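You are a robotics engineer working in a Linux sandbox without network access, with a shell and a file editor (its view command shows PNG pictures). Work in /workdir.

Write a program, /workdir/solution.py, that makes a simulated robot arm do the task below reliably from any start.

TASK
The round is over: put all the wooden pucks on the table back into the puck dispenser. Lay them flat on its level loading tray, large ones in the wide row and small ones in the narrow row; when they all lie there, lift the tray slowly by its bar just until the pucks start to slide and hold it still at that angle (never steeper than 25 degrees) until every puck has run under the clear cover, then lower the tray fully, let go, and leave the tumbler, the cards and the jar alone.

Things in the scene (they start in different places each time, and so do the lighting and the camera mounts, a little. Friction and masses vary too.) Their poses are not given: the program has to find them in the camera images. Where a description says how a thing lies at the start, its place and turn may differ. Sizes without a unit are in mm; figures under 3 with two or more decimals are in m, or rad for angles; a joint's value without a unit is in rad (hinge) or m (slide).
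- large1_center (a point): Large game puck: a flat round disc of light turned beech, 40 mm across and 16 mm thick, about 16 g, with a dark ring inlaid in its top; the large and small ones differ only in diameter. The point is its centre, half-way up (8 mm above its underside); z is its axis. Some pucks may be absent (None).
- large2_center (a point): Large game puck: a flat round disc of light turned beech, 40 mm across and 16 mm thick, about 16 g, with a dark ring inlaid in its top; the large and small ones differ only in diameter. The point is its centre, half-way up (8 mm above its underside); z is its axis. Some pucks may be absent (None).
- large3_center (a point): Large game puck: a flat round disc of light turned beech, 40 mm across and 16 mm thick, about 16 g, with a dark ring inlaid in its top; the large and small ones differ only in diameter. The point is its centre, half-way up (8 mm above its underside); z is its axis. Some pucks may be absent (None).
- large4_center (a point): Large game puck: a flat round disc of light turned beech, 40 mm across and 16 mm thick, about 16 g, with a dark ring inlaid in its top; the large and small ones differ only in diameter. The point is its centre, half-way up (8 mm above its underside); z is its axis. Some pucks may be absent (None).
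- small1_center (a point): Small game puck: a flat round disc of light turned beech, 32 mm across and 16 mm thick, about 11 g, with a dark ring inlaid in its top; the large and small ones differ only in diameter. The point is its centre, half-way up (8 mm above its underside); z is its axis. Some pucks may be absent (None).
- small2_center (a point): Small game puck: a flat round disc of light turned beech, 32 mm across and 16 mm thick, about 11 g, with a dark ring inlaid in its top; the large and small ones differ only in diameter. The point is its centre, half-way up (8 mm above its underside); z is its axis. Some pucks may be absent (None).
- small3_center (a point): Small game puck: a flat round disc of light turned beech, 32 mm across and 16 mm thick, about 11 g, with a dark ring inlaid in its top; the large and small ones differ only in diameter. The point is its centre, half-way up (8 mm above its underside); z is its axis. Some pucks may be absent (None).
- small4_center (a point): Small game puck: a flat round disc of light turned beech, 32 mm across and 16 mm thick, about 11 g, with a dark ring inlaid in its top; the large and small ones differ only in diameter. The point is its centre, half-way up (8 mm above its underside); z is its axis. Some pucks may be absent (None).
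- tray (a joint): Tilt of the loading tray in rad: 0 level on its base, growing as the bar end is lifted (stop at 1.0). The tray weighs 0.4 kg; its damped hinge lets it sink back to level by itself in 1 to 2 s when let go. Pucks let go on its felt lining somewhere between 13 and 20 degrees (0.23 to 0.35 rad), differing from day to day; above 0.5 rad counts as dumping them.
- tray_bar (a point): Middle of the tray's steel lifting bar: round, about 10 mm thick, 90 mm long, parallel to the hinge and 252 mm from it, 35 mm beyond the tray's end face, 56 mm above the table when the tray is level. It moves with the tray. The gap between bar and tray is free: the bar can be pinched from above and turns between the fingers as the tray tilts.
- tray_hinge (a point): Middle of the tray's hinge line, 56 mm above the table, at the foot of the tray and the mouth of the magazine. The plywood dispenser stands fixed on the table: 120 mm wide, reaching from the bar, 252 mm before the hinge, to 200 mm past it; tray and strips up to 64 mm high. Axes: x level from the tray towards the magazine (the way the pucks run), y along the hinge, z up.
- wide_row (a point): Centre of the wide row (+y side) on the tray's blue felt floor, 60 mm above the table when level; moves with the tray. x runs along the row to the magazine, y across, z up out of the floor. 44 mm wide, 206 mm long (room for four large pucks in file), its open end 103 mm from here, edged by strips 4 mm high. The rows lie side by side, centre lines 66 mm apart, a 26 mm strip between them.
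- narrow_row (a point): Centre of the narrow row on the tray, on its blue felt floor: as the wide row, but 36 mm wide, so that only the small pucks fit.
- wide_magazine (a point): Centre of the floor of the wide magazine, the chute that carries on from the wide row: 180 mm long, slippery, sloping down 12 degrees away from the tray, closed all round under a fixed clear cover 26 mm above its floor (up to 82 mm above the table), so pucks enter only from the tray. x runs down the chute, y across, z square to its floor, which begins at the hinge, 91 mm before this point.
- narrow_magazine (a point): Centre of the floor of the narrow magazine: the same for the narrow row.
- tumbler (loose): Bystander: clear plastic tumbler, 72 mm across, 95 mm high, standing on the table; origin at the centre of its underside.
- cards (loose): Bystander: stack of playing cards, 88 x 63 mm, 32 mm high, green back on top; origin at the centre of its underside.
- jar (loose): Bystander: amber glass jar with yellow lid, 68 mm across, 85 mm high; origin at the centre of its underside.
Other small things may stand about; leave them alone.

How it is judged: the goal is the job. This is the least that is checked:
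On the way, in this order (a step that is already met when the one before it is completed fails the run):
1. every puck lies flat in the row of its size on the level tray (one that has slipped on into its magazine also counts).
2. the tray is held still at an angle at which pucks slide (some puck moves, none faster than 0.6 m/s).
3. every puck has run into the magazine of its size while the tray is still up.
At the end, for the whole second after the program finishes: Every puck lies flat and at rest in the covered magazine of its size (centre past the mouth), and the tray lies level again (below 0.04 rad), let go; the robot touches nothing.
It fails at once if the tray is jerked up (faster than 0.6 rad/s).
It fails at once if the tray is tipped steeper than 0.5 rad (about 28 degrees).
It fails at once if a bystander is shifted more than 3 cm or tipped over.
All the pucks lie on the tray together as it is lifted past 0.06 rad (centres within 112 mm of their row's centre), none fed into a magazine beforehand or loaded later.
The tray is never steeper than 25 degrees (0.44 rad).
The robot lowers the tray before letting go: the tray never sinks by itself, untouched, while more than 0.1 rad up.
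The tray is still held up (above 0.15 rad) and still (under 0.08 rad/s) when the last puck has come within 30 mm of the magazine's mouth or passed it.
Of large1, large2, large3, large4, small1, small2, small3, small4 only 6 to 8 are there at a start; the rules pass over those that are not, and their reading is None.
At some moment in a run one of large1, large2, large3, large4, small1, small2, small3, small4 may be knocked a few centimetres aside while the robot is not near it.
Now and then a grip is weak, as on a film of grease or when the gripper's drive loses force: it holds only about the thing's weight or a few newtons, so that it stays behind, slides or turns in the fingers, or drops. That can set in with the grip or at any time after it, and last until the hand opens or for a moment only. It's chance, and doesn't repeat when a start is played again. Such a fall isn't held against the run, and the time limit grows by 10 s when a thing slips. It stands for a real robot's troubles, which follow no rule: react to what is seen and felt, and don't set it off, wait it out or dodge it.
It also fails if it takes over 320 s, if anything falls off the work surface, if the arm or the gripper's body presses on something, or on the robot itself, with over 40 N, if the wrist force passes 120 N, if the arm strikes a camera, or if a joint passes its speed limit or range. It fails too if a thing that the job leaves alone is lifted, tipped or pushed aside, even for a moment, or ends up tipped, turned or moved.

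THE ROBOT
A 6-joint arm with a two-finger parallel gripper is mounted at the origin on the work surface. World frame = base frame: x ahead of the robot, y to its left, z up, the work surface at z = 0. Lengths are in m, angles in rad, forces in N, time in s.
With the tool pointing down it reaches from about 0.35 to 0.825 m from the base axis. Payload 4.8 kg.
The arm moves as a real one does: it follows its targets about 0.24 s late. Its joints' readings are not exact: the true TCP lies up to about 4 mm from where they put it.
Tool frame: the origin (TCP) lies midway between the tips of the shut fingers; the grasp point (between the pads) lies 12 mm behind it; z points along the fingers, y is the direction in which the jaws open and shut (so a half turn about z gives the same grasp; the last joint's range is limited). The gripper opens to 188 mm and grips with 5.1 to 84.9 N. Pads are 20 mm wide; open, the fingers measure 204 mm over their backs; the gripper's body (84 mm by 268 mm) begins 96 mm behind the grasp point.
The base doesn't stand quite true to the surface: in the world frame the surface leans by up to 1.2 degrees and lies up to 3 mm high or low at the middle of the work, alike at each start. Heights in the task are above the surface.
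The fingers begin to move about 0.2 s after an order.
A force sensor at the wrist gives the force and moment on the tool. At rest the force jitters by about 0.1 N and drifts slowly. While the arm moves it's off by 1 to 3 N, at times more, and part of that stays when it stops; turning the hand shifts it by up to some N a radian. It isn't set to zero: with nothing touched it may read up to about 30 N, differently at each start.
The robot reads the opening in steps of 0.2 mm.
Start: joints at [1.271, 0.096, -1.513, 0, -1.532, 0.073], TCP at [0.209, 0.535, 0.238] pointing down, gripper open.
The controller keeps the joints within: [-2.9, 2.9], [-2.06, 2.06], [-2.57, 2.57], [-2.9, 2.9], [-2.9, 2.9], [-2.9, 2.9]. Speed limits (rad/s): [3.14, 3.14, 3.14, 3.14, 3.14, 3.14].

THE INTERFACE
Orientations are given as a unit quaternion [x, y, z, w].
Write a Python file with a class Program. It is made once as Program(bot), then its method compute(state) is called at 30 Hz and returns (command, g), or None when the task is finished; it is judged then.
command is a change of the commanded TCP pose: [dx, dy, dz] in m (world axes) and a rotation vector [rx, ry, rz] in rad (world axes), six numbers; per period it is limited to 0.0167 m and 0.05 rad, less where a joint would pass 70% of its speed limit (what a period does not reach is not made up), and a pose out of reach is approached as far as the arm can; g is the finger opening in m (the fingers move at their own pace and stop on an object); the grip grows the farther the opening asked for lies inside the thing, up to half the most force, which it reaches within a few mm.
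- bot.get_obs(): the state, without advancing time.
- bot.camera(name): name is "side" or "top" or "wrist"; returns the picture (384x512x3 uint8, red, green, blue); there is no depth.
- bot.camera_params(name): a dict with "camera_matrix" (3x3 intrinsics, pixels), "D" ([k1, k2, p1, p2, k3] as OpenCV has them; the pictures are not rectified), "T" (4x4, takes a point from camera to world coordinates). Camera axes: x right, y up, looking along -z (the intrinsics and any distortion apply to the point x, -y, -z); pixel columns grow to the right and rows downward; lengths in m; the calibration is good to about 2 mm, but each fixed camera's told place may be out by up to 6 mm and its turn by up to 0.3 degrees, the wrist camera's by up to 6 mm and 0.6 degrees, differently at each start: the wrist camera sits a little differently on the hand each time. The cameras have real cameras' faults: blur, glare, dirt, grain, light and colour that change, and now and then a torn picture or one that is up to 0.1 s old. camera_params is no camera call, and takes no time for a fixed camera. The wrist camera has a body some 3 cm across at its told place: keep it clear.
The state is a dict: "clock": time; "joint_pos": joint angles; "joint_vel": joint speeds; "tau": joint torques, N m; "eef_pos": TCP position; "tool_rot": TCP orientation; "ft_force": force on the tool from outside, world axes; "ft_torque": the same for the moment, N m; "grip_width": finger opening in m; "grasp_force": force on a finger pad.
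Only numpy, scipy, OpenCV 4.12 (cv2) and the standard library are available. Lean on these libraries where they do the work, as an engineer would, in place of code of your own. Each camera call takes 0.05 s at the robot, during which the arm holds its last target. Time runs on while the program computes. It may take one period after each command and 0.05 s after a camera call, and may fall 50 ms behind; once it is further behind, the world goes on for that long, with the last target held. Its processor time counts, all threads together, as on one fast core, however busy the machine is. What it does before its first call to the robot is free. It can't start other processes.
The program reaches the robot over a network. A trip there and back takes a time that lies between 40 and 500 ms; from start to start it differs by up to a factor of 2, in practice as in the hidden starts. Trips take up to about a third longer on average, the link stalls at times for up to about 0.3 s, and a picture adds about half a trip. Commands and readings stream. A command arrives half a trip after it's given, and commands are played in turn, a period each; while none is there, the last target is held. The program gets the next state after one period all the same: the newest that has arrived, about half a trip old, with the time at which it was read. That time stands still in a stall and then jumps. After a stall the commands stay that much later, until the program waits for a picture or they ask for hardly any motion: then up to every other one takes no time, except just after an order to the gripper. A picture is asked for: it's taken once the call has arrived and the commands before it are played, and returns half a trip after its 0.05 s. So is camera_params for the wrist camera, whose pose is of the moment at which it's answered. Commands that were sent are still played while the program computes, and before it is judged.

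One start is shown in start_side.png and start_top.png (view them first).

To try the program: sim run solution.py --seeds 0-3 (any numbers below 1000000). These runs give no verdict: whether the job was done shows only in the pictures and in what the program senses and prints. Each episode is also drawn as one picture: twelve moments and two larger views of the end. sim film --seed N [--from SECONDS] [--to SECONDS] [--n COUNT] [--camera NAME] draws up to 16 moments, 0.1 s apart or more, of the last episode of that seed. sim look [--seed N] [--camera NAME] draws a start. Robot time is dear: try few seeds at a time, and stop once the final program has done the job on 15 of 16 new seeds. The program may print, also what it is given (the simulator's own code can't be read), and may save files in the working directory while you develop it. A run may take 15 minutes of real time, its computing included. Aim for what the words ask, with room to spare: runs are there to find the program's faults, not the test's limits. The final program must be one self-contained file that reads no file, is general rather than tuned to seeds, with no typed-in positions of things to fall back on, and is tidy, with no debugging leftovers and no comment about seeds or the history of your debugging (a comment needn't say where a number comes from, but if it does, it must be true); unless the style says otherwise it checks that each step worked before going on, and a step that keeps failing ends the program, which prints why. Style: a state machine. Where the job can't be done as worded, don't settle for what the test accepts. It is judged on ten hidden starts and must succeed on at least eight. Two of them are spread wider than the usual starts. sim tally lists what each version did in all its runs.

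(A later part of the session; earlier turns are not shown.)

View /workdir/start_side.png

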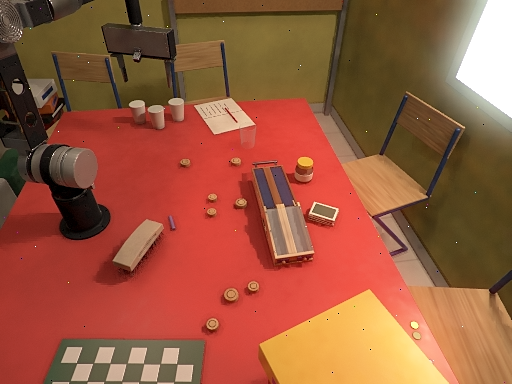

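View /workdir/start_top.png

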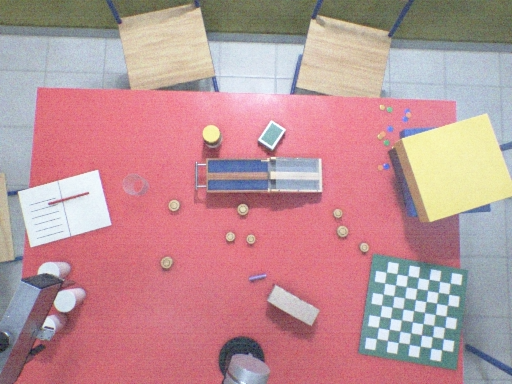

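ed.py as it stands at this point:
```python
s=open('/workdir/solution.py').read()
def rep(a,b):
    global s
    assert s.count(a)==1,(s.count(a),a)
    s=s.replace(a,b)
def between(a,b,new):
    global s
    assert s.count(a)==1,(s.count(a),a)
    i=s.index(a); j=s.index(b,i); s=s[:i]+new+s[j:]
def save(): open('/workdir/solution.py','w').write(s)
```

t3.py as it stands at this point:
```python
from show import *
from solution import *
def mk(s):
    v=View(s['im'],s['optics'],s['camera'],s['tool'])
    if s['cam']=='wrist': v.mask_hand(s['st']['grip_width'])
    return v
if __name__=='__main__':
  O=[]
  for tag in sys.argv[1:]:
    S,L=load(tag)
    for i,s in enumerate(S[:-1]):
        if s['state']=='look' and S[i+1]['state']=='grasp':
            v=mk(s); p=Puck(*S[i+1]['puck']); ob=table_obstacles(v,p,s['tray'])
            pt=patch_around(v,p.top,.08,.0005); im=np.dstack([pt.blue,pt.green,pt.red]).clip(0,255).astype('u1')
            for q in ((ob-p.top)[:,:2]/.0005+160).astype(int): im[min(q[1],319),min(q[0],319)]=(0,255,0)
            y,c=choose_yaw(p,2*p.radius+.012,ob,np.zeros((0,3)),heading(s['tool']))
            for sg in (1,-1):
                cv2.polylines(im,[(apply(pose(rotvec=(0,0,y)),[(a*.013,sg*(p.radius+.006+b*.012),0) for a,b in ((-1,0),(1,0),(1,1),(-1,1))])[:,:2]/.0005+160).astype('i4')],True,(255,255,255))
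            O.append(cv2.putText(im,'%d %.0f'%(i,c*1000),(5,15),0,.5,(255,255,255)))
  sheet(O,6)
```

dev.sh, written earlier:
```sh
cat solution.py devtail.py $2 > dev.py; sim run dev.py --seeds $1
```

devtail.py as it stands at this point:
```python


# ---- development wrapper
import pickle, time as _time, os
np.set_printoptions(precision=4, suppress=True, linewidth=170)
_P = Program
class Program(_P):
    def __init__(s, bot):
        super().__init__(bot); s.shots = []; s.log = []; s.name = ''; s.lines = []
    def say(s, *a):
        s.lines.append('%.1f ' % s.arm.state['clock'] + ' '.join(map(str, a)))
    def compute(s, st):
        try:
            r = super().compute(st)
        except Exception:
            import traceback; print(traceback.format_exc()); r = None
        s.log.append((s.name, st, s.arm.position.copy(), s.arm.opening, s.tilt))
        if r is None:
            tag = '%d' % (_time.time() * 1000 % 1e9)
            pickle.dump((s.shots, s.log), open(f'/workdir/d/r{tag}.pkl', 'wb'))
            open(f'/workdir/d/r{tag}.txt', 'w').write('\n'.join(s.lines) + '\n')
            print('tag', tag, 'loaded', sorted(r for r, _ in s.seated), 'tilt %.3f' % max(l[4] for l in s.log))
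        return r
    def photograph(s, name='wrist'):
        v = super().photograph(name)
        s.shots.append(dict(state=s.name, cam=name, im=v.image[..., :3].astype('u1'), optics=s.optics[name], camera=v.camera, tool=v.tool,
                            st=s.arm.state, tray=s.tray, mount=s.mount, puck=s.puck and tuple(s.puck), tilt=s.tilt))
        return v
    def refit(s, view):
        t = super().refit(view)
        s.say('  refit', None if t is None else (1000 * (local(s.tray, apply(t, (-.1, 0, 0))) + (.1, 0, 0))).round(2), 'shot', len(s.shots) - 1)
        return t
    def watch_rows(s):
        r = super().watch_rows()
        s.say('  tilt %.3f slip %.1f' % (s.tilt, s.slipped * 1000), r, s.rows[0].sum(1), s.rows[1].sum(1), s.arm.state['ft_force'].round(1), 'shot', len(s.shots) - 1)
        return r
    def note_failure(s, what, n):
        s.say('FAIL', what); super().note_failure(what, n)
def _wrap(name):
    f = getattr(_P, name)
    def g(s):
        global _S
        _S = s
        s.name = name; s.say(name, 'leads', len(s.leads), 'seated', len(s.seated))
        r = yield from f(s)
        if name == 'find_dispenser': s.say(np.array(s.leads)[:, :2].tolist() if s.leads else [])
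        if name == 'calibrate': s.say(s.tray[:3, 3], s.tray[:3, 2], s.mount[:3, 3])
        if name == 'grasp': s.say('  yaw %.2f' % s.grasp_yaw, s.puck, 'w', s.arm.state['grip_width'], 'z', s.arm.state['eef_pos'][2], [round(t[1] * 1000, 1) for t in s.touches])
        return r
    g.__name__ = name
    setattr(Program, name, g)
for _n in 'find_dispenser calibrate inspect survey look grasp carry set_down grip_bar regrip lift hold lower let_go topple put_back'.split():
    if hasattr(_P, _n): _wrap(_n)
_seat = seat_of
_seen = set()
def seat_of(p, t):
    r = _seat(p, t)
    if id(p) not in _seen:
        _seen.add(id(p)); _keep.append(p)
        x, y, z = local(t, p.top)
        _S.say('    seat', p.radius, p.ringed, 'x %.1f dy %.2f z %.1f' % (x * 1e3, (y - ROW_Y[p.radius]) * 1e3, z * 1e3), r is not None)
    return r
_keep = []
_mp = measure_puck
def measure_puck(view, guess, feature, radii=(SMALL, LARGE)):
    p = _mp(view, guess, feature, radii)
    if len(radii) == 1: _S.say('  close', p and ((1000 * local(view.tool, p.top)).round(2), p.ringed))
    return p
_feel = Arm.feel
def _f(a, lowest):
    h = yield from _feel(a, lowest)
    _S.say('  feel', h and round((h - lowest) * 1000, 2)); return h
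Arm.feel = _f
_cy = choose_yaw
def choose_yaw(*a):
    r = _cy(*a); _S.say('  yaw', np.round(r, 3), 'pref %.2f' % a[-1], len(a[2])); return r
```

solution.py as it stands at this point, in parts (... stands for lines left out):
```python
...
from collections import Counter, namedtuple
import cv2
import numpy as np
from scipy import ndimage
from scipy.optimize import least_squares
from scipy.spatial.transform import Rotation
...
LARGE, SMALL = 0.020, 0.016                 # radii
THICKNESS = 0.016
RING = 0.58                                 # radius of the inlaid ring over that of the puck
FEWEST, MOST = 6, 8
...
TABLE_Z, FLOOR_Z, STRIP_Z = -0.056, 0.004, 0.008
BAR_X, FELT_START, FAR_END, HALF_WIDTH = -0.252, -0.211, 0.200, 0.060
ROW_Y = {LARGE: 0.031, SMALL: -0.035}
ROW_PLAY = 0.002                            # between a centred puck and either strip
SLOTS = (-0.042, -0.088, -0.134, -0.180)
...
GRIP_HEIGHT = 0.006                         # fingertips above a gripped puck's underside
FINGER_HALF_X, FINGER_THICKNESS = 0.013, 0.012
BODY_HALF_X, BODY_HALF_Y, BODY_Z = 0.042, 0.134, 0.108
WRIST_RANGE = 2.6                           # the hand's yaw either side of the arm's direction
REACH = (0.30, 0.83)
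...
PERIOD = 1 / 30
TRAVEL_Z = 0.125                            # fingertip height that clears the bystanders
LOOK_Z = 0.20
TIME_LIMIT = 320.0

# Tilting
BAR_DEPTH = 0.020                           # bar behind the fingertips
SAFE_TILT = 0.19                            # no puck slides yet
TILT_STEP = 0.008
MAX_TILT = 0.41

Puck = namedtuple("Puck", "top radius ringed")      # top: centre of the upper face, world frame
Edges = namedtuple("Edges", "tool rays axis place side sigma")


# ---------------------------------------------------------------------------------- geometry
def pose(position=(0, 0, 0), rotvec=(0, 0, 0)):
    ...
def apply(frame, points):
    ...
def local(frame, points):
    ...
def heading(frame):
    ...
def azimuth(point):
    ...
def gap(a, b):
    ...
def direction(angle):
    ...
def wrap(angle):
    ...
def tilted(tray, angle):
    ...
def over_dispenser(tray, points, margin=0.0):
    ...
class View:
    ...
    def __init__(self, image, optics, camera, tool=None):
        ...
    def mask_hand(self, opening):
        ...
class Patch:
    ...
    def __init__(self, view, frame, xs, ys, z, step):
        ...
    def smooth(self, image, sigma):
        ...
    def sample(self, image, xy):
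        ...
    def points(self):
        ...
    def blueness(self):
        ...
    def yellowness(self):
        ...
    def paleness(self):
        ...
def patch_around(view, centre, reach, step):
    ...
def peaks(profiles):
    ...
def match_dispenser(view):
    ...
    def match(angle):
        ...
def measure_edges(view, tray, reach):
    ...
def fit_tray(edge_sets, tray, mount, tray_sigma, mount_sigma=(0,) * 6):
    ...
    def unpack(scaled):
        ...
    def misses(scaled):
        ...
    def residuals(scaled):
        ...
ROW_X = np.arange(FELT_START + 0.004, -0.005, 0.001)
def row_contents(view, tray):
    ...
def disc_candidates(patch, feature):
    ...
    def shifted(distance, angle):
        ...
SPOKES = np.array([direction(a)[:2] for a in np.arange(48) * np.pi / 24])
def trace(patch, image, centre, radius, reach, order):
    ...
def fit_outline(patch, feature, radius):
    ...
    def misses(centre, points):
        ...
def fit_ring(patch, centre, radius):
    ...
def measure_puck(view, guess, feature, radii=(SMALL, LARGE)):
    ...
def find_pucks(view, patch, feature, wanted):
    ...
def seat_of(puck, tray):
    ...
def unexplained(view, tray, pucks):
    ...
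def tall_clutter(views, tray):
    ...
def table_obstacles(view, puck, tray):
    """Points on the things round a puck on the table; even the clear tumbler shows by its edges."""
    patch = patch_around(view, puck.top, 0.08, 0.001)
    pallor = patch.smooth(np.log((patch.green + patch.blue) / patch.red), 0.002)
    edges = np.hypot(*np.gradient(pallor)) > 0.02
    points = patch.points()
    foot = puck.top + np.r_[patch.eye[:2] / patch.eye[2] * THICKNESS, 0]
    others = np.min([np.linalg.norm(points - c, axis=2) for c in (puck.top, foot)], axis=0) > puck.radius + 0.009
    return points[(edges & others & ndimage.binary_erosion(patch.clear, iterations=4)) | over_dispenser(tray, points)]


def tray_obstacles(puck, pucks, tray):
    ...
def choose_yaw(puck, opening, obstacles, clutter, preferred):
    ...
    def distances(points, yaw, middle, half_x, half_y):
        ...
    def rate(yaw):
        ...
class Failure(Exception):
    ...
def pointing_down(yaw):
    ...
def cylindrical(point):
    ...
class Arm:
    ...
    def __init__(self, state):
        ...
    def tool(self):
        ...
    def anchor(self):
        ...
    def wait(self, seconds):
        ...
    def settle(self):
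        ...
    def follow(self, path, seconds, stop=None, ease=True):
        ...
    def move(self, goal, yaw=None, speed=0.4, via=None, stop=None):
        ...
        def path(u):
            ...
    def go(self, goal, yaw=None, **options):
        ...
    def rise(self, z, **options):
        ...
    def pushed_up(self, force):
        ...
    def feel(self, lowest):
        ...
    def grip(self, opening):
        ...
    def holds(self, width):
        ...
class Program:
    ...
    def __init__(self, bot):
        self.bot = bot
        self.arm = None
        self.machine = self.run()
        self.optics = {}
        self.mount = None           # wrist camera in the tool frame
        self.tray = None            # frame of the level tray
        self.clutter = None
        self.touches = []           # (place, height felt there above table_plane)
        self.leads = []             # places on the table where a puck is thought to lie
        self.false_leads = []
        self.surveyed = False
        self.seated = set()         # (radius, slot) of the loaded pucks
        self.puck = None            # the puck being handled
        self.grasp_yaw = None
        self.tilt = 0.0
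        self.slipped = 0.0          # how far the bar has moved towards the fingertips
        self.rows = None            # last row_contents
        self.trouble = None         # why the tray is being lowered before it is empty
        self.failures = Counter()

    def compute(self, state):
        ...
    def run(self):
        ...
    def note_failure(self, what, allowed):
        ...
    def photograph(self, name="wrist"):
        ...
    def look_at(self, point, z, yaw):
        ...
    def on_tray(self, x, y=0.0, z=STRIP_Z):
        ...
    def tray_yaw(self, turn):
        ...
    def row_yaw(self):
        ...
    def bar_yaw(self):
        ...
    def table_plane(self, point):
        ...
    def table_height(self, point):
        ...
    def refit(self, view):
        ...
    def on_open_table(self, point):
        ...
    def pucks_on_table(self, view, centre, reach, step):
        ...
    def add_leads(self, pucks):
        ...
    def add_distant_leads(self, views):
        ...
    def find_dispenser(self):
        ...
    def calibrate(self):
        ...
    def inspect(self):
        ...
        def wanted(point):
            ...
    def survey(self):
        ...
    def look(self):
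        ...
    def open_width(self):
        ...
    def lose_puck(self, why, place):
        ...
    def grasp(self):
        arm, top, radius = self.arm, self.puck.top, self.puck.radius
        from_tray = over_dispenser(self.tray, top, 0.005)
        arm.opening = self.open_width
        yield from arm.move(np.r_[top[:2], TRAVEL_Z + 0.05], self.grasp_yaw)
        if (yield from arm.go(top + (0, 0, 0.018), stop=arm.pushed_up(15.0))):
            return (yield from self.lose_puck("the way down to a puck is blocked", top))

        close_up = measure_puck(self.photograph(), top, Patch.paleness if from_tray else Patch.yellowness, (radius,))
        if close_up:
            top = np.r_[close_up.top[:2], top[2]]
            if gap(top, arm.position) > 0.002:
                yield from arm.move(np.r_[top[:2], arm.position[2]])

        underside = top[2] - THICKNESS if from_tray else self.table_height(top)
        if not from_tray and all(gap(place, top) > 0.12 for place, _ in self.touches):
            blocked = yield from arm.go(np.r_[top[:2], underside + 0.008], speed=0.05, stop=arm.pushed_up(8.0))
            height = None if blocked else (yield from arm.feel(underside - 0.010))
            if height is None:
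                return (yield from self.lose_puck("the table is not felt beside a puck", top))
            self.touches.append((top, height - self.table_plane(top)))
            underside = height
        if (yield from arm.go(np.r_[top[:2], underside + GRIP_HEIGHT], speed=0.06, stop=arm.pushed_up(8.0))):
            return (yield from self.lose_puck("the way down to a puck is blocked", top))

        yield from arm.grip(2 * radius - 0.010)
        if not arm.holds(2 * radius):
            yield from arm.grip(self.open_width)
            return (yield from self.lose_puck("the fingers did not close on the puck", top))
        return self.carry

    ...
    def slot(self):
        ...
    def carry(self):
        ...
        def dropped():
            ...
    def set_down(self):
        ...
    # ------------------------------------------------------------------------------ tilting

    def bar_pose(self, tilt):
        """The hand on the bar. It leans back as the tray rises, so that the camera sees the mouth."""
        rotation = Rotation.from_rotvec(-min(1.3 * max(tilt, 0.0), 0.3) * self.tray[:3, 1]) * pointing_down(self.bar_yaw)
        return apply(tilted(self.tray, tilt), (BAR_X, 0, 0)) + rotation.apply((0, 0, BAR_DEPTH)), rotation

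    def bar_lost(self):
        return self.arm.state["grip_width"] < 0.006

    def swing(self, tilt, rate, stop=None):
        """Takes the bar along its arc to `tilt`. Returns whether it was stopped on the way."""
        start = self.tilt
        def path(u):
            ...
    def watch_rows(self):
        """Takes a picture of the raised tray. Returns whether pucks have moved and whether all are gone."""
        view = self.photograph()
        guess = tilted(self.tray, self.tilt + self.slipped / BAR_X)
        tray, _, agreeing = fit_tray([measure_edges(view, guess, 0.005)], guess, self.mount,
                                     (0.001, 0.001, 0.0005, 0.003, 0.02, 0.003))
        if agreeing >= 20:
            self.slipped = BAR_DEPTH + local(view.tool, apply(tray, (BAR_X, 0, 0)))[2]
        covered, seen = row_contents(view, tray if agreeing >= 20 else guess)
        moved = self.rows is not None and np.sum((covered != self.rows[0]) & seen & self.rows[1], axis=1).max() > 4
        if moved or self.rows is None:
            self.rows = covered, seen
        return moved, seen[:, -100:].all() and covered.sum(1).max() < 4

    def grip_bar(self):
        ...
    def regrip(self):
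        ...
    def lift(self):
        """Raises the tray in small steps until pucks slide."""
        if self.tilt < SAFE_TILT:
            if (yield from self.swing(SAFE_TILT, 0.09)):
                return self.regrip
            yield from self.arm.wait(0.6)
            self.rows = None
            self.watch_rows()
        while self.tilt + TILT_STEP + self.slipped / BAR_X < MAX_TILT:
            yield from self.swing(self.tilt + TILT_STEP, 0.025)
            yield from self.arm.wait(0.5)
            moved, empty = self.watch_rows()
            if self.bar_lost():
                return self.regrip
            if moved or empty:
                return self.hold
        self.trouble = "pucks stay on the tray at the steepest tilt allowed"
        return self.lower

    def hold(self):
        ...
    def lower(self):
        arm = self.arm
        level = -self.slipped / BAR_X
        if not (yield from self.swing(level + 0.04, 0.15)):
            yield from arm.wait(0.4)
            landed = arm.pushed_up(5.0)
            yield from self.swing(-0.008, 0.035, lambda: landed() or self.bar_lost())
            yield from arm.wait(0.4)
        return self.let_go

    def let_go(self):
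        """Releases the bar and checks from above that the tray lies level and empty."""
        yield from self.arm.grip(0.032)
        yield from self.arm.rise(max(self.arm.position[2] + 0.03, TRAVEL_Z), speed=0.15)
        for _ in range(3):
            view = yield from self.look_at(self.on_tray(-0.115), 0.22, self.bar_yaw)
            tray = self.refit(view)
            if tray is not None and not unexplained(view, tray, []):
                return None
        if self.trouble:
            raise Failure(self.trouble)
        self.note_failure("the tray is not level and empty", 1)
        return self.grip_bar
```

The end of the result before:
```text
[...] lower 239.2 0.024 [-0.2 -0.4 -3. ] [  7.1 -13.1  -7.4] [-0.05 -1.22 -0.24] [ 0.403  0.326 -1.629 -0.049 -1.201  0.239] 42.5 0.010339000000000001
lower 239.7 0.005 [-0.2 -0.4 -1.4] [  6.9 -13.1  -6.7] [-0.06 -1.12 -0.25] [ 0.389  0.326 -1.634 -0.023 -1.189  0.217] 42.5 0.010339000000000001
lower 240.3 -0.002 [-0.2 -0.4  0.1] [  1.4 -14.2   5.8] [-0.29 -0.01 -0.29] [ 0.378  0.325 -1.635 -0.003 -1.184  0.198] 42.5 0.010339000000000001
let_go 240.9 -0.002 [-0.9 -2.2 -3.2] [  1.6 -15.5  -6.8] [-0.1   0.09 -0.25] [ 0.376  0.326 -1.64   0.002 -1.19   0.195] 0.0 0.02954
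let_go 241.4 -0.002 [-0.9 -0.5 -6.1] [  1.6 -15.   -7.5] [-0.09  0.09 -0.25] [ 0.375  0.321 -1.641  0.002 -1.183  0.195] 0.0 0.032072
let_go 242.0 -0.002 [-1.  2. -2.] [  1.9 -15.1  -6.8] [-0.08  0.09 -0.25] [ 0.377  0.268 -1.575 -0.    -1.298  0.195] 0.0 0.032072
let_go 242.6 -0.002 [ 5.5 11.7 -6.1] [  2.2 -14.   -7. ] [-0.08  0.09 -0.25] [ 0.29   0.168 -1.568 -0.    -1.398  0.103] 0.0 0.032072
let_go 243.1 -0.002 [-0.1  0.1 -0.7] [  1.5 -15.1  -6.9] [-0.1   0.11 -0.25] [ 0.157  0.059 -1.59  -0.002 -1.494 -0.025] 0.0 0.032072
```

```bash
cd /workdir; python3 - <<'E'
from ed import *
rep('''    pallor = patch.smooth(np.log((patch.green + patch.blue) / patch.red), 0.002)
''','''    pallor = np.log((patch.green + patch.blue) / patch.red)
    pallor = patch.smooth(np.maximum(pallor, np.quantile(pallor, 0.3)), 0.002)     # shadows are redder
''')
rep("edges = np.hypot(*np.gradient(pallor)) > 0.02","edges = ndimage.binary_opening(np.hypot(*np.gradient(pallor)) > 0.018)")
between('''        if not from_tray and all(gap''','''        yield from arm.grip(2 * radius - 0.010)''','''        feel_first = not from_tray and all(gap(place, top) > 0.12 for place, _ in self.touches)
        if (yield from arm.go(np.r_[top[:2], underside + (0.009 if feel_first else GRIP_HEIGHT)],
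                              speed=0.06, stop=arm.pushed_up(8.0))):
            return (yield from self.lose_puck("the way down to a puck is blocked", top))
        if feel_first:
            height = yield from arm.feel(underside - 0.012)
            if height is None:
                return (yield from self.lose_puck("the table is not felt beside a puck", top))
            self.touches.append((top, height - self.table_plane(top)))
            yield from arm.go(np.r_[top[:2], height + GRIP_HEIGHT])

''')
rep("SAFE_TILT = 0.19                            # no puck slides yet","FIRST_TILT = 0.175                          # reached in one go; small steps from there")
rep("MAX_TILT = 0.41","MAX_TILT = 0.42")
rep("min(1.3 * max(tilt, 0.0), 0.3)","np.clip(2.5 * tilt, 0.0, 0.42)")
rep("        self.tilt = 0.0\n","        self.tilt = 0.0             # as commanded\n")
rep('''    def bar_lost(self):''','''    def true_tilt(self):
        """The tray's angle by the arm's reading; under load the arm stays short of its command."""
        x, _, z = local(self.tray, apply(self.arm.tool, (0, 0, self.slipped - BAR_DEPTH)))
        return np.arctan2(z, -x)

    def bar_lost(self):''')
between('''        guess = tilted(self.tray, self.tilt + self''','''        moved = self.rows''','''        for reach in (0.012, 0.004):
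            tray = tilted(self.tray, self.true_tilt())
            fitted, _, agreeing = fit_tray([measure_edges(view, tray, reach)], tray, self.mount,
                                           (0.001, 0.001, 0.0005, 0.003, 0.02, 0.003))
            if agreeing >= 20:
                tray = fitted
                self.slipped = BAR_DEPTH + local(view.tool, apply(tray, (BAR_X, 0, 0)))[2]
        covered, seen = row_contents(view, tray)
''')
rep("return moved, seen[:, -100:].all() and covered.sum(1).max() < 4","return moved, seen.mean(1).min() > 0.75 and covered.sum(1).max() < 6")
rep('''        if self.tilt < SAFE_TILT:
            if (yield from self.swing(SAFE_TILT, 0.09)):''','''        if self.tilt < FIRST_TILT:
            if (yield from self.swing(FIRST_TILT, 0.09)):''')
rep('''        while self.tilt + TILT_STEP + self.slipped / BAR_X < MAX_TILT:
''','''        while self.true_tilt() + TILT_STEP < MAX_TILT:
            if self.slipped > BAR_DEPTH - 0.008 or self.tilt > self.true_tilt() + 0.1:
                self.note_failure("the tray does not follow the hand", 2)
                return self.lower
''')
between('''        level = -self.slipped''','''        return self.let_go''','''        if not (yield from self.swing(0.06 - self.slipped / BAR_X, 0.15)):
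            yield from arm.wait(0.4)
            landed = arm.pushed_up(6.0)
            yield from self.swing(-0.025, 0.04, lambda: landed() or self.bar_lost() or self.true_tilt() < 0.004)
            yield from arm.wait(0.4)
''')
rep('"the tray is not level and empty", 1','"the tray is not level and empty", 3')
save()
E
sed -i "s/s.say('  tilt %.3f slip %.1f' % (s.tilt, s.slipped \* 1000)/s.say('  tilt %.3f true %.3f slip %.1f' % (s.tilt, s.true_tilt(), s.slipped * 1000)/" devtail.py
python3 t3.py last; sh dev.sh 2-5
```

```text
seed 2: ran (100.97 s, 0.51 s of it while the program computed)
  peaks (forces smoothed over 0.04 s; joint_speed as a share of its limit): {'wrist_N': 23.77, 'joint_speed': 0.45}
  printed:
    Stopped in state grasp: the arm does not reach [ 0.506 -0.32   0.014]
    tag 219365661 loaded [0.016, 0.016, 0.02, 0.02] tilt 0.000
seed 3: ran (201.97 s, 2.66 s of it while the program computed)
  peaks (forces smoothed over 0.04 s; joint_speed as a share of its limit): {'wrist_N': 14.89, 'joint_speed': 0.49}
  printed:
    Done: the pucks are in the dispenser.
    tag 219505674 loaded [0.016, 0.016, 0.016, 0.02, 0.02, 0.02] tilt 0.239
seed 4: ran (99.89 s, 0.79 s of it while the program computed)
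  peaks (forces smoothed over 0.04 s; joint_speed as a share of its limit): {'wrist_N': 28.6, 'joint_speed': 0.45}
  printed:
    Stopped in state grasp: the arm does not reach [ 0.436 -0.451  0.017]
    tag 219370972 loaded [0.016, 0.02, 0.02, 0.02] tilt 0.000
seed 5: ran (187.43 s, 1.57 s of it while the program computed)
  peaks (forces smoothed over 0.04 s; joint_speed as a share of its limit): {'wrist_N': 17.28, 'joint_speed': 0.5}
  printed:
    Done: the pucks are in the dispenser.
    tag 219485458 loaded [0.016, 0.016, 0.016, 0.02, 0.02, 0.02] tilt 0.239
seed 2 drawn, picture: /workdir/pics/film_7_2.png
seed 3 drawn, picture: /workdir/pics/film_7_3.png
seed 4 drawn, picture: /workdir/pics/film_7_4.png
seed 5 drawn, picture: /workdir/pics/film_7_5.png
4 run
```

```bash
cd /workdir; grep -v -e ' seat ' d/r219505674.txt; for t in 219365661 219370972; do tail -12 d/r$t.txt; done; python3 -c "
from t3 import *
for tag in ('219365661','219370972'):
  S,L=load(tag)
  for (n,st,p,g,t) in L[-230::6]: print(n,'%.2f'%st['clock'],(p*1000).round(1),(st['eef_pos']*1000).round(1),st['ft_force'].round(1),st['joint_vel'].round(3))
"
```

```text
0.0 find_dispenser leads 0 seated 0
0.3 [[0.486, -0.14199999999999935], [0.42, -0.009999999999999232], [0.489, -0.3159999999999995], [0.525, -0.07599999999999929], [0.41400000000000003, -0.3189999999999995], [0.138, -0.5139999999999997]]
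0.3 calibrate leads 6 seated 0
16.1   feel 11.48
16.5 [0.6583 0.0037 0.0597] [-0.0016  0.0149  0.9999] [ 0.0806 -0.0107 -0.2001]
16.5 inspect leads 6 seated 0
18.2   refit [0.15 0.06 0.  ] shot 6
18.2 look leads 6 seated 0
20.4   yaw [1.602 0.025] pref 1.60 1969
20.4 grasp leads 5 seated 0
22.4   close (array([-0.28, -0.25, 18.  ]), True)
24.7   feel 11.8
26.5   yaw 1.60 Puck(top=array([ 0.5262, -0.0698,  0.0207]), radius=0.02, ringed=True) w 0.039035 z 0.009859448172009566 [np.float64(-0.2)]
26.5 carry leads 5 seated 0
30.0 set_down leads 5 seated 0
30.2   refit [-0.    0.01 -0.  ] shot 9
30.2   close (array([ -0.69,   0.01, -10.12]), True)
33.0   feel 2.63
34.2 inspect leads 5 seated 0
35.7   refit [-0.16  0.11  0.  ] shot 10
35.7 look leads 5 seated 1
38.0 look leads 5 seated 1
39.3   yaw [1.633 0.025] pref 1.60 0
39.3 grasp leads 4 seated 1
41.4   close (array([-0.78,  0.17, 18.03]), True)
44.3   feel 11.78
46.1   yaw 1.63 Puck(top=array([0.4003, 0.0644, 0.0182]), radius=0.016, ringed=True) w 0.030806 z 0.007944832973748536 [np.float64(-0.2), np.float64(-0.4)]
46.1 carry leads 4 seated 1
49.0 set_down leads 4 seated 1
49.1   refit [ 0.   -0.02  0.  ] shot 14
49.1   close (array([  0.03,  -0.07, -10.17]), True)
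52.0   feel 2.94
53.2 inspect leads 4 seated 1
54.7   refit [-0.01 -0.   -0.  ] shot 15
54.7 look leads 4 seated 2
56.9   yaw [1.637 0.025] pref 1.60 0
56.9 grasp leads 3 seated 2
58.9   close (array([ 0.08, -0.25, 18.1 ]), True)
60.7   yaw 1.64 Puck(top=array([ 0.4887, -0.1353,  0.0213]), radius=0.016, ringed=True) w 0.030806 z 0.010855834240417365 [np.float64(-0.2), np.float64(-0.4)]
60.7 carry leads 3 seated 2
64.3 set_down leads 3 seated 2
64.4   refit [ 0.36 -0.15  0.  ] shot 18
64.4   close (array([ -0.06,  -0.1 , -10.49]), True)
66.5   feel 2.64
67.7 inspect leads 3 seated 2
69.4   refit [-0.01  0.02 -0.  ] shot 19
69.4 look leads 3 seated 3
72.2   yaw [0.567 0.025] pref 1.60 592
72.2 grasp leads 2 seated 3
75.1   close (array([ 0.33, -0.39, 18.04]), True)
77.3   feel 12.44
79.2   yaw 0.57 Puck(top=array([ 0.492 , -0.3082,  0.0239]), radius=0.016, ringed=True) w 0.030806 z 0.013766425666589387 [np.float64(-0.2), np.float64(-0.4), np.float64(0.2)]
79.2 carry leads 2 seated 3
84.2 set_down leads 2 seated 3
84.4   refit [ 0.26 -0.17  0.  ] shot 22
84.4   close (array([ -0.53,  -0.12, -10.06]), True)
86.7   feel 2.85
88.0 inspect leads 2 seated 3
89.7   refit [-0.05  0.02  0.  ] shot 23
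89.7 look leads 2 seated 4
93.2   yaw [1.615 0.025] pref 1.60 0
93.2 grasp leads 1 seated 4
95.3   close (array([ 0.24,  0.02, 18.15]), True)
97.0   yaw 1.61 Puck(top=array([ 0.4188, -0.311 ,  0.0242]), radius=0.02, ringed=True) w 0.038824000000000004 z 0.014068481383486877 [np.float64(-0.2), np.float64(-0.4), np.float64(0.2)]
97.0 carry leads 1 seated 4
102.0 set_down leads 1 seated 4
102.2   refit [ 0.25 -0.15  0.  ] shot 26
102.2   close (array([ -0.01,  -0.07, -10.38]), True)
104.2   feel 3.35
105.5 inspect leads 1 seated 4
107.2   refit [-0.15 -0.01  0.  ] shot 27
107.2 look leads 1 seated 5
113.7 inspect leads 0 seated 5
118.9   refit [-0.13  0.06  0.  ] shot 30
118.9 survey leads 0 seated 5
133.3 look leads 1 seated 5
135.8   yaw [1.636 0.025] pref 1.60 377
135.8 grasp leads 0 seated 5
137.8   close (array([-0.81, -0.23, 18.1 ]), True)
140.6   feel 12.85
143.7   yaw 1.64 Puck(top=array([0.5145, 0.4185, 0.0128]), radius=0.02, ringed=True) w 0.038824000000000004 z 0.004544097396167937 [np.float64(-0.2), np.float64(-0.4), np.float64(0.2), np.float64(0.4)]
143.7 carry leads 0 seated 5
146.9 set_down leads 0 seated 5
147.1   refit [ 0.26 -0.17 -0.  ] shot 41
147.1   close (array([ -0.44,  -0.08, -10.21]), True)
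149.3   feel 3.97
150.6 inspect leads 0 seated 5
152.5   refit [-0.1   0.06  0.  ] shot 42
152.5 survey leads 0 seated 6
167.2 inspect leads 0 seated 6
170.5   refit [ 0.06  0.08 -0.  ] shot 51
170.5 grip_bar leads 0 seated 6
173.5   refit [-0.28 -0.3  -0.  ] shot 52
176.2 lift leads 0 seated 6
179.9   tilt 0.175 true 0.165 slip 2.2 (False, np.False_) [147 145] [202 202] [11.4  2.4 -3.4] shot 53
181.0   tilt 0.183 true 0.169 slip 2.3 (np.False_, np.False_) [147 145] [202 202] [12.2  3.2 -2.8] shot 54
182.2   tilt 0.191 true 0.172 slip 2.2 (np.False_, np.False_) [147 145] [202 202] [12.5  4.  -3.1] shot 55
183.3   tilt 0.199 true 0.175 slip 2.2 (np.False_, np.False_) [147 145] [202 202] [13.1  3.6 -2.8] shot 56
184.5   tilt 0.207 true 0.179 slip 2.2 (np.False_, np.False_) [147 145] [202 202] [13.   4.7 -2.6] shot 57
185.6   tilt 0.215 true 0.185 slip 2.3 (np.False_, np.False_) [147 145] [202 202] [13.6  4.6 -2.6] shot 58
186.8   tilt 0.223 true 0.193 slip 2.2 (np.False_, np.False_) [147 145] [202 202] [13.1  5.2 -2.7] shot 59
187.9   tilt 0.231 true 0.201 slip 2.2 (np.False_, np.False_) [147 145] [202 202] [13.2  5.2 -2.7] shot 60
189.0   tilt 0.239 true 0.209 slip 2.3 (np.True_, np.False_) [140 137] [202 201] [13.6  4.4 -3.1] shot 61
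189.0 hold leads 0 seated 6
189.4   tilt 0.239 true 0.209 slip 2.2 (np.True_, np.False_) [124 121] [202 201] [13.8  4.4 -2.5] shot 62
189.8   tilt 0.239 true 0.209 slip 2.2 (np.True_, np.False_) [102 102] [202 201] [13.9  4.3 -2.8] shot 63
190.1   tilt 0.239 true 0.209 slip 2.3 (np.True_, np.False_) [74 71] [202 201] [13.8  4.7 -2.8] shot 64
190.5   tilt 0.239 true 0.212 slip 2.1 (np.True_, np.False_) [40 36] [202 201] [12.6  6.  -0.3] shot 65
190.8   tilt 0.239 true 0.212 slip 2.1 (np.True_, np.True_) [2 0] [202 201] [12.4  6.1 -0.3] shot 66
191.2   tilt 0.239 true 0.212 slip 2.1 (np.False_, np.True_) [2 0] [202 201] [12.5  6.1 -0.3] shot 67
191.5   tilt 0.239 true 0.212 slip 2.1 (np.False_, np.True_) [2 0] [202 201] [12.6  6.1 -0.2] shot 68
191.8   tilt 0.239 true 0.212 slip 2.2 (np.False_, np.True_) [2 0] [202 201] [12.3  6.1 -0.2] shot 69
192.2   tilt 0.239 true 0.212 slip 2.0 (np.False_, np.True_) [2 0] [202 201] [12.5  5.8 -0.1] shot 70
192.2 lower leads 0 seated 6
197.0 let_go leads 0 seated 6
200.4   refit [ 0.15  0.41 -0.  ] shot 71
85.3   feel 3.02
86.6 inspect leads 4 seated 3
88.3   refit [-0.15 -0.02  0.  ] shot 23
88.3     seat 0.02 True x -86.9 dy -0.08 z 20.0 True
88.3     seat 0.016 True x -87.2 dy 0.18 z 20.0 True
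88.3     seat 0.02 True x -41.9 dy 0.12 z 20.0 True
88.3     seat 0.016 True x -42.1 dy 0.07 z 20.0 True
88.3 look leads 4 seated 4
91.1   yaw [1.43  0.025] pref 1.40 2283
91.1 grasp leads 3 seated 4
93.2   close (array([ 0.13, -0.2 , 18.07]), True)
95.7   feel 13.1
82.6   feel 5.48
83.9 inspect leads 2 seated 3
85.6   refit [-0.23 -0.03 -0.  ] shot 22
85.6     seat 0.02 True x -87.6 dy -0.24 z 20.0 True
85.6     seat 0.02 True x -133.6 dy 0.20 z 20.0 True
85.6     seat 0.02 True x -42.0 dy 0.03 z 20.0 True
85.6     seat 0.016 True x -41.0 dy 0.06 z 20.0 True
85.6 look leads 2 seated 4
88.8   yaw [-0.368  0.022] pref 1.41 900
88.8 grasp leads 2 seated 4
92.5   close (array([-0.96,  0.08, 18.04]), True)
94.7   feel 13.92
grasp 91.67 [ 505.8 -319.6  136.8] [ 501.7 -345.8  185.6] [ -1.6  -6.2 -24.1] [ 0.248 -0.152 -0.29   0.002  0.133  0.165]
grasp 91.87 [ 505.8 -319.6   69.2] [ 507.8 -322.6  173.3] [  1.2  -3.6 -21.8] [ 0.044 -0.015 -0.216 -0.051  0.22   0.055]
grasp 92.08 [ 505.8 -319.6   41.3] [ 506.7 -322.   134.6] [ -1.5  -6.1 -22.2] [ 0.001  0.164 -0.351  0.002  0.504  0.013]
grasp 92.27 [ 505.8 -319.6   41.3] [ 505.8 -321.8   80.9] [ -0.2  -5.6 -25.4] [-0.013  0.189 -0.245  0.002  0.417  0.004]
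grasp 92.47 [ 505.8 -319.6   41.3] [ 505.1 -321.7   52. ] [ -0.6  -6.3 -24.7] [ 0.011  0.071 -0.056 -0.001  0.121 -0.001]
grasp 92.67 [ 505.8 -319.6   41.3] [ 505.7 -320.6   44.2] [  0.2  -5.4 -23.7] [ 0.009  0.024 -0.012 -0.     0.027 -0.001]
grasp 92.88 [ 505.8 -319.6   41.3] [ 505.8 -320.    42.1] [ -0.3  -5.5 -23.3] [ 0.003  0.006 -0.002  0.001  0.006 -0.003]
grasp 93.31 [ 505.8 -319.9   40.1] [ 505.7 -319.8   41.4] [ -0.3  -5.8 -23.3] [ 0.001 -0.002 -0.    -0.002  0.    -0.001]
grasp 93.49 [ 505.7 -319.8   30.9] [ 505.7 -319.8   41.2] [ -0.5  -5.7 -23.2] [ 0.001  0.003 -0.003 -0.003  0.008  0.001]
grasp 93.70 [ 505.6 -319.7   20.3] [ 505.7 -319.8   37.8] [  0.   -5.9 -22.6] [-0.001  0.035 -0.028  0.001  0.059 -0.002]
grasp 93.91 [ 505.5 -319.6   16.3] [ 505.5 -319.7   28.7] [ -0.5  -5.6 -23.1] [-0.     0.051 -0.039 -0.001  0.089 -0.002]
grasp 94.10 [ 505.5 -319.6   16.3] [ 505.3 -319.6   20.4] [ -0.7  -6.1 -23.7] [ 0.001  0.033 -0.024 -0.     0.055  0.001]
grasp 94.30 [ 505.5 -319.6   16.3] [ 505.4 -319.6   17. ] [ -0.5  -6.  -23.2] [ 0.     0.009 -0.004 -0.001  0.016  0.   ]
grasp 94.51 [ 505.4 -319.6   14.9] [ 505.4 -319.6   16.2] [ -0.6  -5.7 -23. ] [-0.001  0.001 -0.002 -0.001  0.004  0.002]
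grasp 94.71 [ 505.4 -319.6   12.9] [ 505.4 -319.7   15.6] [ -0.2  -6.  -23. ] [-0.001  0.006 -0.004  0.001  0.009 -0.002]
grasp 94.91 [ 505.4 -319.6   10.9] [ 505.4 -319.7   14.7] [ -0.4  -5.8 -22.8] [ 0.     0.006 -0.005 -0.     0.01   0.001]
grasp 95.10 [ 505.4 -319.6    8.9] [ 505.4 -319.6   13.3] [ -0.4  -5.9 -22.9] [ 0.     0.009 -0.007 -0.001  0.016 -0.001]
grasp 95.31 [ 505.4 -319.6    6.9] [ 505.4 -319.6   11.3] [ -0.7  -5.9 -23.2] [ 0.     0.01  -0.006  0.     0.019  0.   ]
grasp 95.50 [ 505.4 -319.6    4.9] [ 505.4 -319.6    9.4] [ -0.4  -5.2 -23.4] [ 0.     0.011 -0.007  0.001  0.019 -0.003]
grasp 95.71 [ 505.4 -319.6    5.8] [ 505.4 -319.6    8.4] [ -1.1  -5.2 -17.1] [ 0.001  0.004  0.013 -0.002 -0.018 -0.   ]
grasp 95.91 [ 505.5 -319.6   14.4] [ 505.4 -319.6    8.3] [-2.4 -4.2 -9.3] [ 0.002  0.003  0.     0.     0.    -0.003]
grasp 96.11 [ 505.5 -319.6   14.4] [ 505.4 -319.7    8.2] [-3.6 -3.3 -5.6] [ 0.001  0.001  0.    -0.001 -0.    -0.   ]
grasp 96.31 [ 505.5 -319.6   14.4] [ 505.4 -319.6    8.3] [ -1.1  -5.  -12.3] [ 0.    -0.006 -0.005 -0.     0.005 -0.001]
grasp 96.51 [ 505.5 -319.6   14.4] [ 505.4 -319.6    8.4] [ -0.   -6.1 -18.3] [ 0.001  0.002 -0.002  0.    -0.001  0.001]
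grasp 96.71 [ 505.5 -319.6   14.4] [ 503.3 -318.5    9. ] [ -0.7  -5.7 -23.5] [ 0.    -0.019  0.002  0.001 -0.02   0.   ]
grasp 96.91 [ 505.5 -319.6   14.4] [ 503.9 -318.8   11.3] [ -0.7  -6.  -23.1] [-0.001 -0.014  0.014 -0.003  0.     0.001]
grasp 97.10 [ 505.2 -319.5   13.7] [ 505.  -319.4   13.1] [ -0.8  -5.9 -23.1] [ 0.002 -0.006  0.005  0.001 -0.001 -0.001]
grasp 97.31 [ 505.5 -319.6   14.4] [ 505.4 -319.6   13.8] [ -0.6  -6.  -23.3] [-0.    -0.006  0.006  0.001 -0.004  0.002]
grasp 97.51 [ 505.5 -319.6   14.4] [ 506.2 -319.7   15.1] [ -0.8  -5.8 -23.6] [ 0.    -0.003  0.006  0.003 -0.005 -0.002]
grasp 97.69 [ 505.5 -319.6   14.4] [ 506.4 -319.8   15.5] [ -0.8  -6.  -23.4] [-0.001 -0.001  0.003 -0.002 -0.001 -0.001]
grasp 97.88 [ 505.5 -319.6   14.4] [ 506.4 -319.8   15.6] [ -1.   -6.  -23.4] [-0.001  0.002 -0.     0.    -0.002 -0.003]
grasp 98.11 [ 505.5 -319.6   14.4] [ 506.4 -319.8   15.7] [ -0.7  -6.  -23.5] [ 0.     0.002 -0.001  0.001 -0.     0.001]
grasp 98.31 [ 506.3 -319.8   15.4] [ 506.4 -319.8   15.7] [ -0.9  -5.9 -23.5] [-0.001  0.001  0.001 -0.001 -0.001 -0.   ]
grasp 98.51 [ 505.5 -319.6   14.4] [ 506.4 -319.8   15.7] [ -0.8  -5.9 -23.3] [-0.    -0.001 -0.001 -0.001 -0.003  0.   ]
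grasp 98.71 [ 505.5 -319.6   14.4] [ 506.4 -319.8   15.7] [ -0.8  -5.9 -23.5] [ 0.    -0.001 -0.001 -0.002 -0.     0.   ]
grasp 98.90 [ 505.5 -319.6   14.4] [ 506.3 -320.1   15.7] [ -1.   -6.2 -23.2] [-0.007 -0.001  0.001 -0.003 -0.001 -0.   ]
grasp 99.11 [ 505.5 -319.6   14.4] [ 506.2 -320.3   15.7] [ -0.8  -5.9 -23.2] [ 0.001 -0.    -0.001  0.001  0.001 -0.001]
grasp 99.31 [ 505.5 -319.6   14.4] [ 506.2 -320.2   15.7] [ -0.9  -5.9 -23. ] [-0.001 -0.    -0.001 -0.001 -0.001 -0.001]
grasp 99.51 [ 505.5 -319.6   14.4] [ 506.2 -320.3   15.7] [ -0.9  -6.  -23.2] [ 0.    -0.001 -0.001  0.002 -0.003  0.002]
grasp 90.67 [ 436.8 -453.1  175.7] [ 433.4 -467.5  178.9] [-19.1  -1.6  -5.7] [ 0.053 -0.049 -0.087 -0.001  0.035  1.103]
grasp 90.88 [ 437.2 -451.3  175. ] [ 435.  -460.9  176.2] [-19.3  -0.7  -5.4] [ 0.037 -0.034 -0.061 -0.     0.026  0.791]
grasp 91.08 [ 437.2 -451.3  137.2] [ 436.  -457.   174.6] [-18.7  -0.7  -5.5] [ 0.016 -0.014 -0.031 -0.001  0.018  0.38 ]
grasp 91.28 [ 437.2 -451.3   70.4] [ 436.8 -454.9  163.6] [-18.7  -0.2  -5.7] [ 0.017 -0.002 -0.232  0.002  0.274  0.082]
grasp 91.47 [ 437.2 -451.3   42.8] [ 438.2 -454.5  120.2] [-17.9  -0.   -5.5] [ 0.003  0.186 -0.327 -0.     0.502  0.024]
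grasp 91.67 [ 437.2 -451.3   42.8] [ 437.5 -453.7   69.6] [-18.7  -0.4  -7.8] [-0.001  0.135 -0.172  0.     0.295  0.004]
grasp 91.88 [ 437.2 -451.3   42.8] [ 437.3 -452.9   50. ] [-18.3   0.   -6.5] [ 0.006  0.041 -0.042 -0.     0.078 -0.011]
grasp 92.07 [ 437.2 -451.3   42.8] [ 437.3 -452.1   44.8] [-18.   -0.4  -6. ] [ 0.004  0.012 -0.013  0.001  0.019 -0.004]
grasp 92.28 [ 437.2 -451.3   42.8] [ 437.2 -451.7   43.3] [-18.3  -0.5  -5.6] [ 0.     0.004 -0.003 -0.001  0.003 -0.002]
grasp 92.65 [ 436.9 -451.6   39.1] [ 437.  -451.5   42.7] [-18.7  -0.5  -5.7] [ 0.001  0.001  0.001 -0.002  0.001 -0.   ]
grasp 92.84 [ 436.5 -451.5   28.5] [ 437.  -451.6   41.7] [-18.5  -0.6  -5.1] [-0.001  0.015 -0.014  0.001  0.028 -0.001]
grasp 93.05 [ 436.1 -451.3   19.2] [ 436.8 -451.4   34.9] [-18.3  -0.7  -5.4] [-0.     0.043 -0.038 -0.     0.076 -0.005]
grasp 93.25 [ 436.1 -451.3   17.7] [ 436.4 -451.    25.3] [-18.2  -0.4  -6.4] [ 0.     0.042 -0.035  0.001  0.073 -0.004]
grasp 93.44 [ 436.1 -451.3   17.7] [ 436.2 -450.9   19.4] [-18.2  -0.7  -6.4] [ 0.     0.015 -0.01   0.001  0.027 -0.002]
grasp 93.65 [ 436.3 -450.9   17.5] [ 436.3 -450.9   17.8] [-18.5  -0.5  -6.1] [ 0.002  0.002 -0.     0.001  0.006 -0.001]
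grasp 93.85 [ 436.3 -450.9   15.5] [ 436.3 -450.9   17.4] [-18.3  -0.3  -5.7] [ 0.001  0.003 -0.001  0.     0.005 -0.001]
grasp 94.05 [ 436.3 -450.9   13.5] [ 436.3 -450.9   16.3] [-18.5  -0.6  -5.6] [-0.     0.007 -0.004  0.002  0.012  0.001]
grasp 94.25 [ 436.3 -450.9   11.5] [ 436.2 -450.9   14.5] [-18.2  -0.4  -5.2] [-0.     0.011 -0.004 -0.001  0.017 -0.002]
grasp 94.44 [ 436.3 -450.9    9.6] [ 436.2 -450.9   12.6] [-18.1  -0.6  -5.7] [-0.002  0.01  -0.007 -0.001  0.016  0.001]
grasp 94.65 [ 436.3 -451.     8.4] [ 436.2 -450.9   10.6] [-18.4   0.5  -2.5] [ 0.     0.007  0.004 -0.003 -0.002 -0.006]
grasp 94.85 [ 436.1 -451.3   16.6] [ 436.2 -450.9   10.5] [-18.    0.5   2.4] [ 0.002 -0.001  0.005  0.002 -0.007  0.001]
grasp 95.04 [ 436.1 -451.3   16.6] [ 436.2 -450.9   10.6] [-17.5   0.4   2.6] [ 0.001  0.001  0.002 -0.002 -0.002 -0.004]
grasp 95.24 [ 436.1 -451.3   16.6] [ 436.  -450.8   10.6] [-17.1  -0.9   1. ] [-0.     0.003  0.001  0.004  0.001  0.079]
grasp 95.45 [ 436.1 -451.3   16.6] [ 435.9 -450.8   10.6] [-16.6  -1.6  -0.5] [ 0.    -0.006 -0.006  0.001  0.003 -0.002]
grasp 95.65 [ 436.1 -451.3   16.6] [ 434.  -449.5   10.9] [-18.6  -0.4  -5.6] [-0.01  -0.015 -0.005  0.002 -0.038  0.024]
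grasp 95.85 [ 436.1 -451.3   16.6] [ 433.8 -450.5   13.3] [-17.8  -0.9  -6. ] [-0.002 -0.016  0.015 -0.004  0.     0.011]
grasp 96.05 [ 435.5 -451.2   15.8] [ 435.  -451.4   15.3] [-18.   -0.2  -5.7] [-0.003 -0.004  0.004 -0.001 -0.001  0.004]
grasp 96.24 [ 436.1 -451.3   16.6] [ 435.4 -451.8   16.1] [-18.2  -0.6  -5.8] [ 0.002 -0.004  0.007  0.001 -0.005  0.007]
grasp 96.44 [ 436.1 -451.3   16.6] [ 436.  -452.4   17.5] [-18.3  -0.5  -5.8] [ 0.001 -0.002  0.007  0.002 -0.     0.003]
grasp 96.65 [ 436.1 -451.3   16.6] [ 436.2 -452.6   18. ] [-18.2  -0.7  -5.7] [-0.    -0.003 -0.    -0.001 -0.001  0.003]
grasp 96.85 [ 436.1 -451.3   16.6] [ 436.3 -452.6   18.1] [-18.4  -0.6  -5.6] [ 0.001  0.001  0.001 -0.002 -0.001  0.   ]
grasp 97.05 [ 436.1 -451.3   16.6] [ 436.5 -452.4   18.1] [-18.2  -0.4  -6. ] [ 0.012 -0.002 -0.     0.001  0.003 -0.   ]
grasp 97.24 [ 436.8 -451.8   17.8] [ 437.  -451.9   18.1] [-18.3  -0.7  -5.8] [ 0.003  0.001  0.002 -0.002 -0.001  0.   ]
grasp 97.45 [ 436.1 -451.3   16.6] [ 437.1 -451.8   18.1] [-18.7  -0.8  -5.7] [-0.002  0.002 -0.002 -0.002  0.     0.002]
grasp 97.65 [ 436.1 -451.3   16.6] [ 437.1 -451.8   18.1] [-18.3  -0.9  -5.7] [-0.002 -0.002 -0.    -0.     0.001 -0.001]
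grasp 97.85 [ 436.1 -451.3   16.6] [ 437.1 -451.8   18.1] [-18.2  -0.7  -5.6] [ 0.002  0.001 -0.001  0.001 -0.003 -0.004]
grasp 98.05 [ 436.1 -451.3   16.6] [ 437.1 -451.8   18.1] [-18.3  -0.7  -5.7] [-0.001  0.002 -0.002  0.002 -0.001 -0.002]
grasp 98.25 [ 436.1 -451.3   16.6] [ 437.1 -451.8   18.1] [-18.2  -0.6  -5.8] [-0.001  0.     0.     0.     0.    -0.003]
grasp 98.45 [ 436.1 -451.3   16.6] [ 437.1 -451.8   18.1] [-18.5  -0.7  -5.7] [-0.002 -0.001  0.001 -0.002 -0.     0.001]
```

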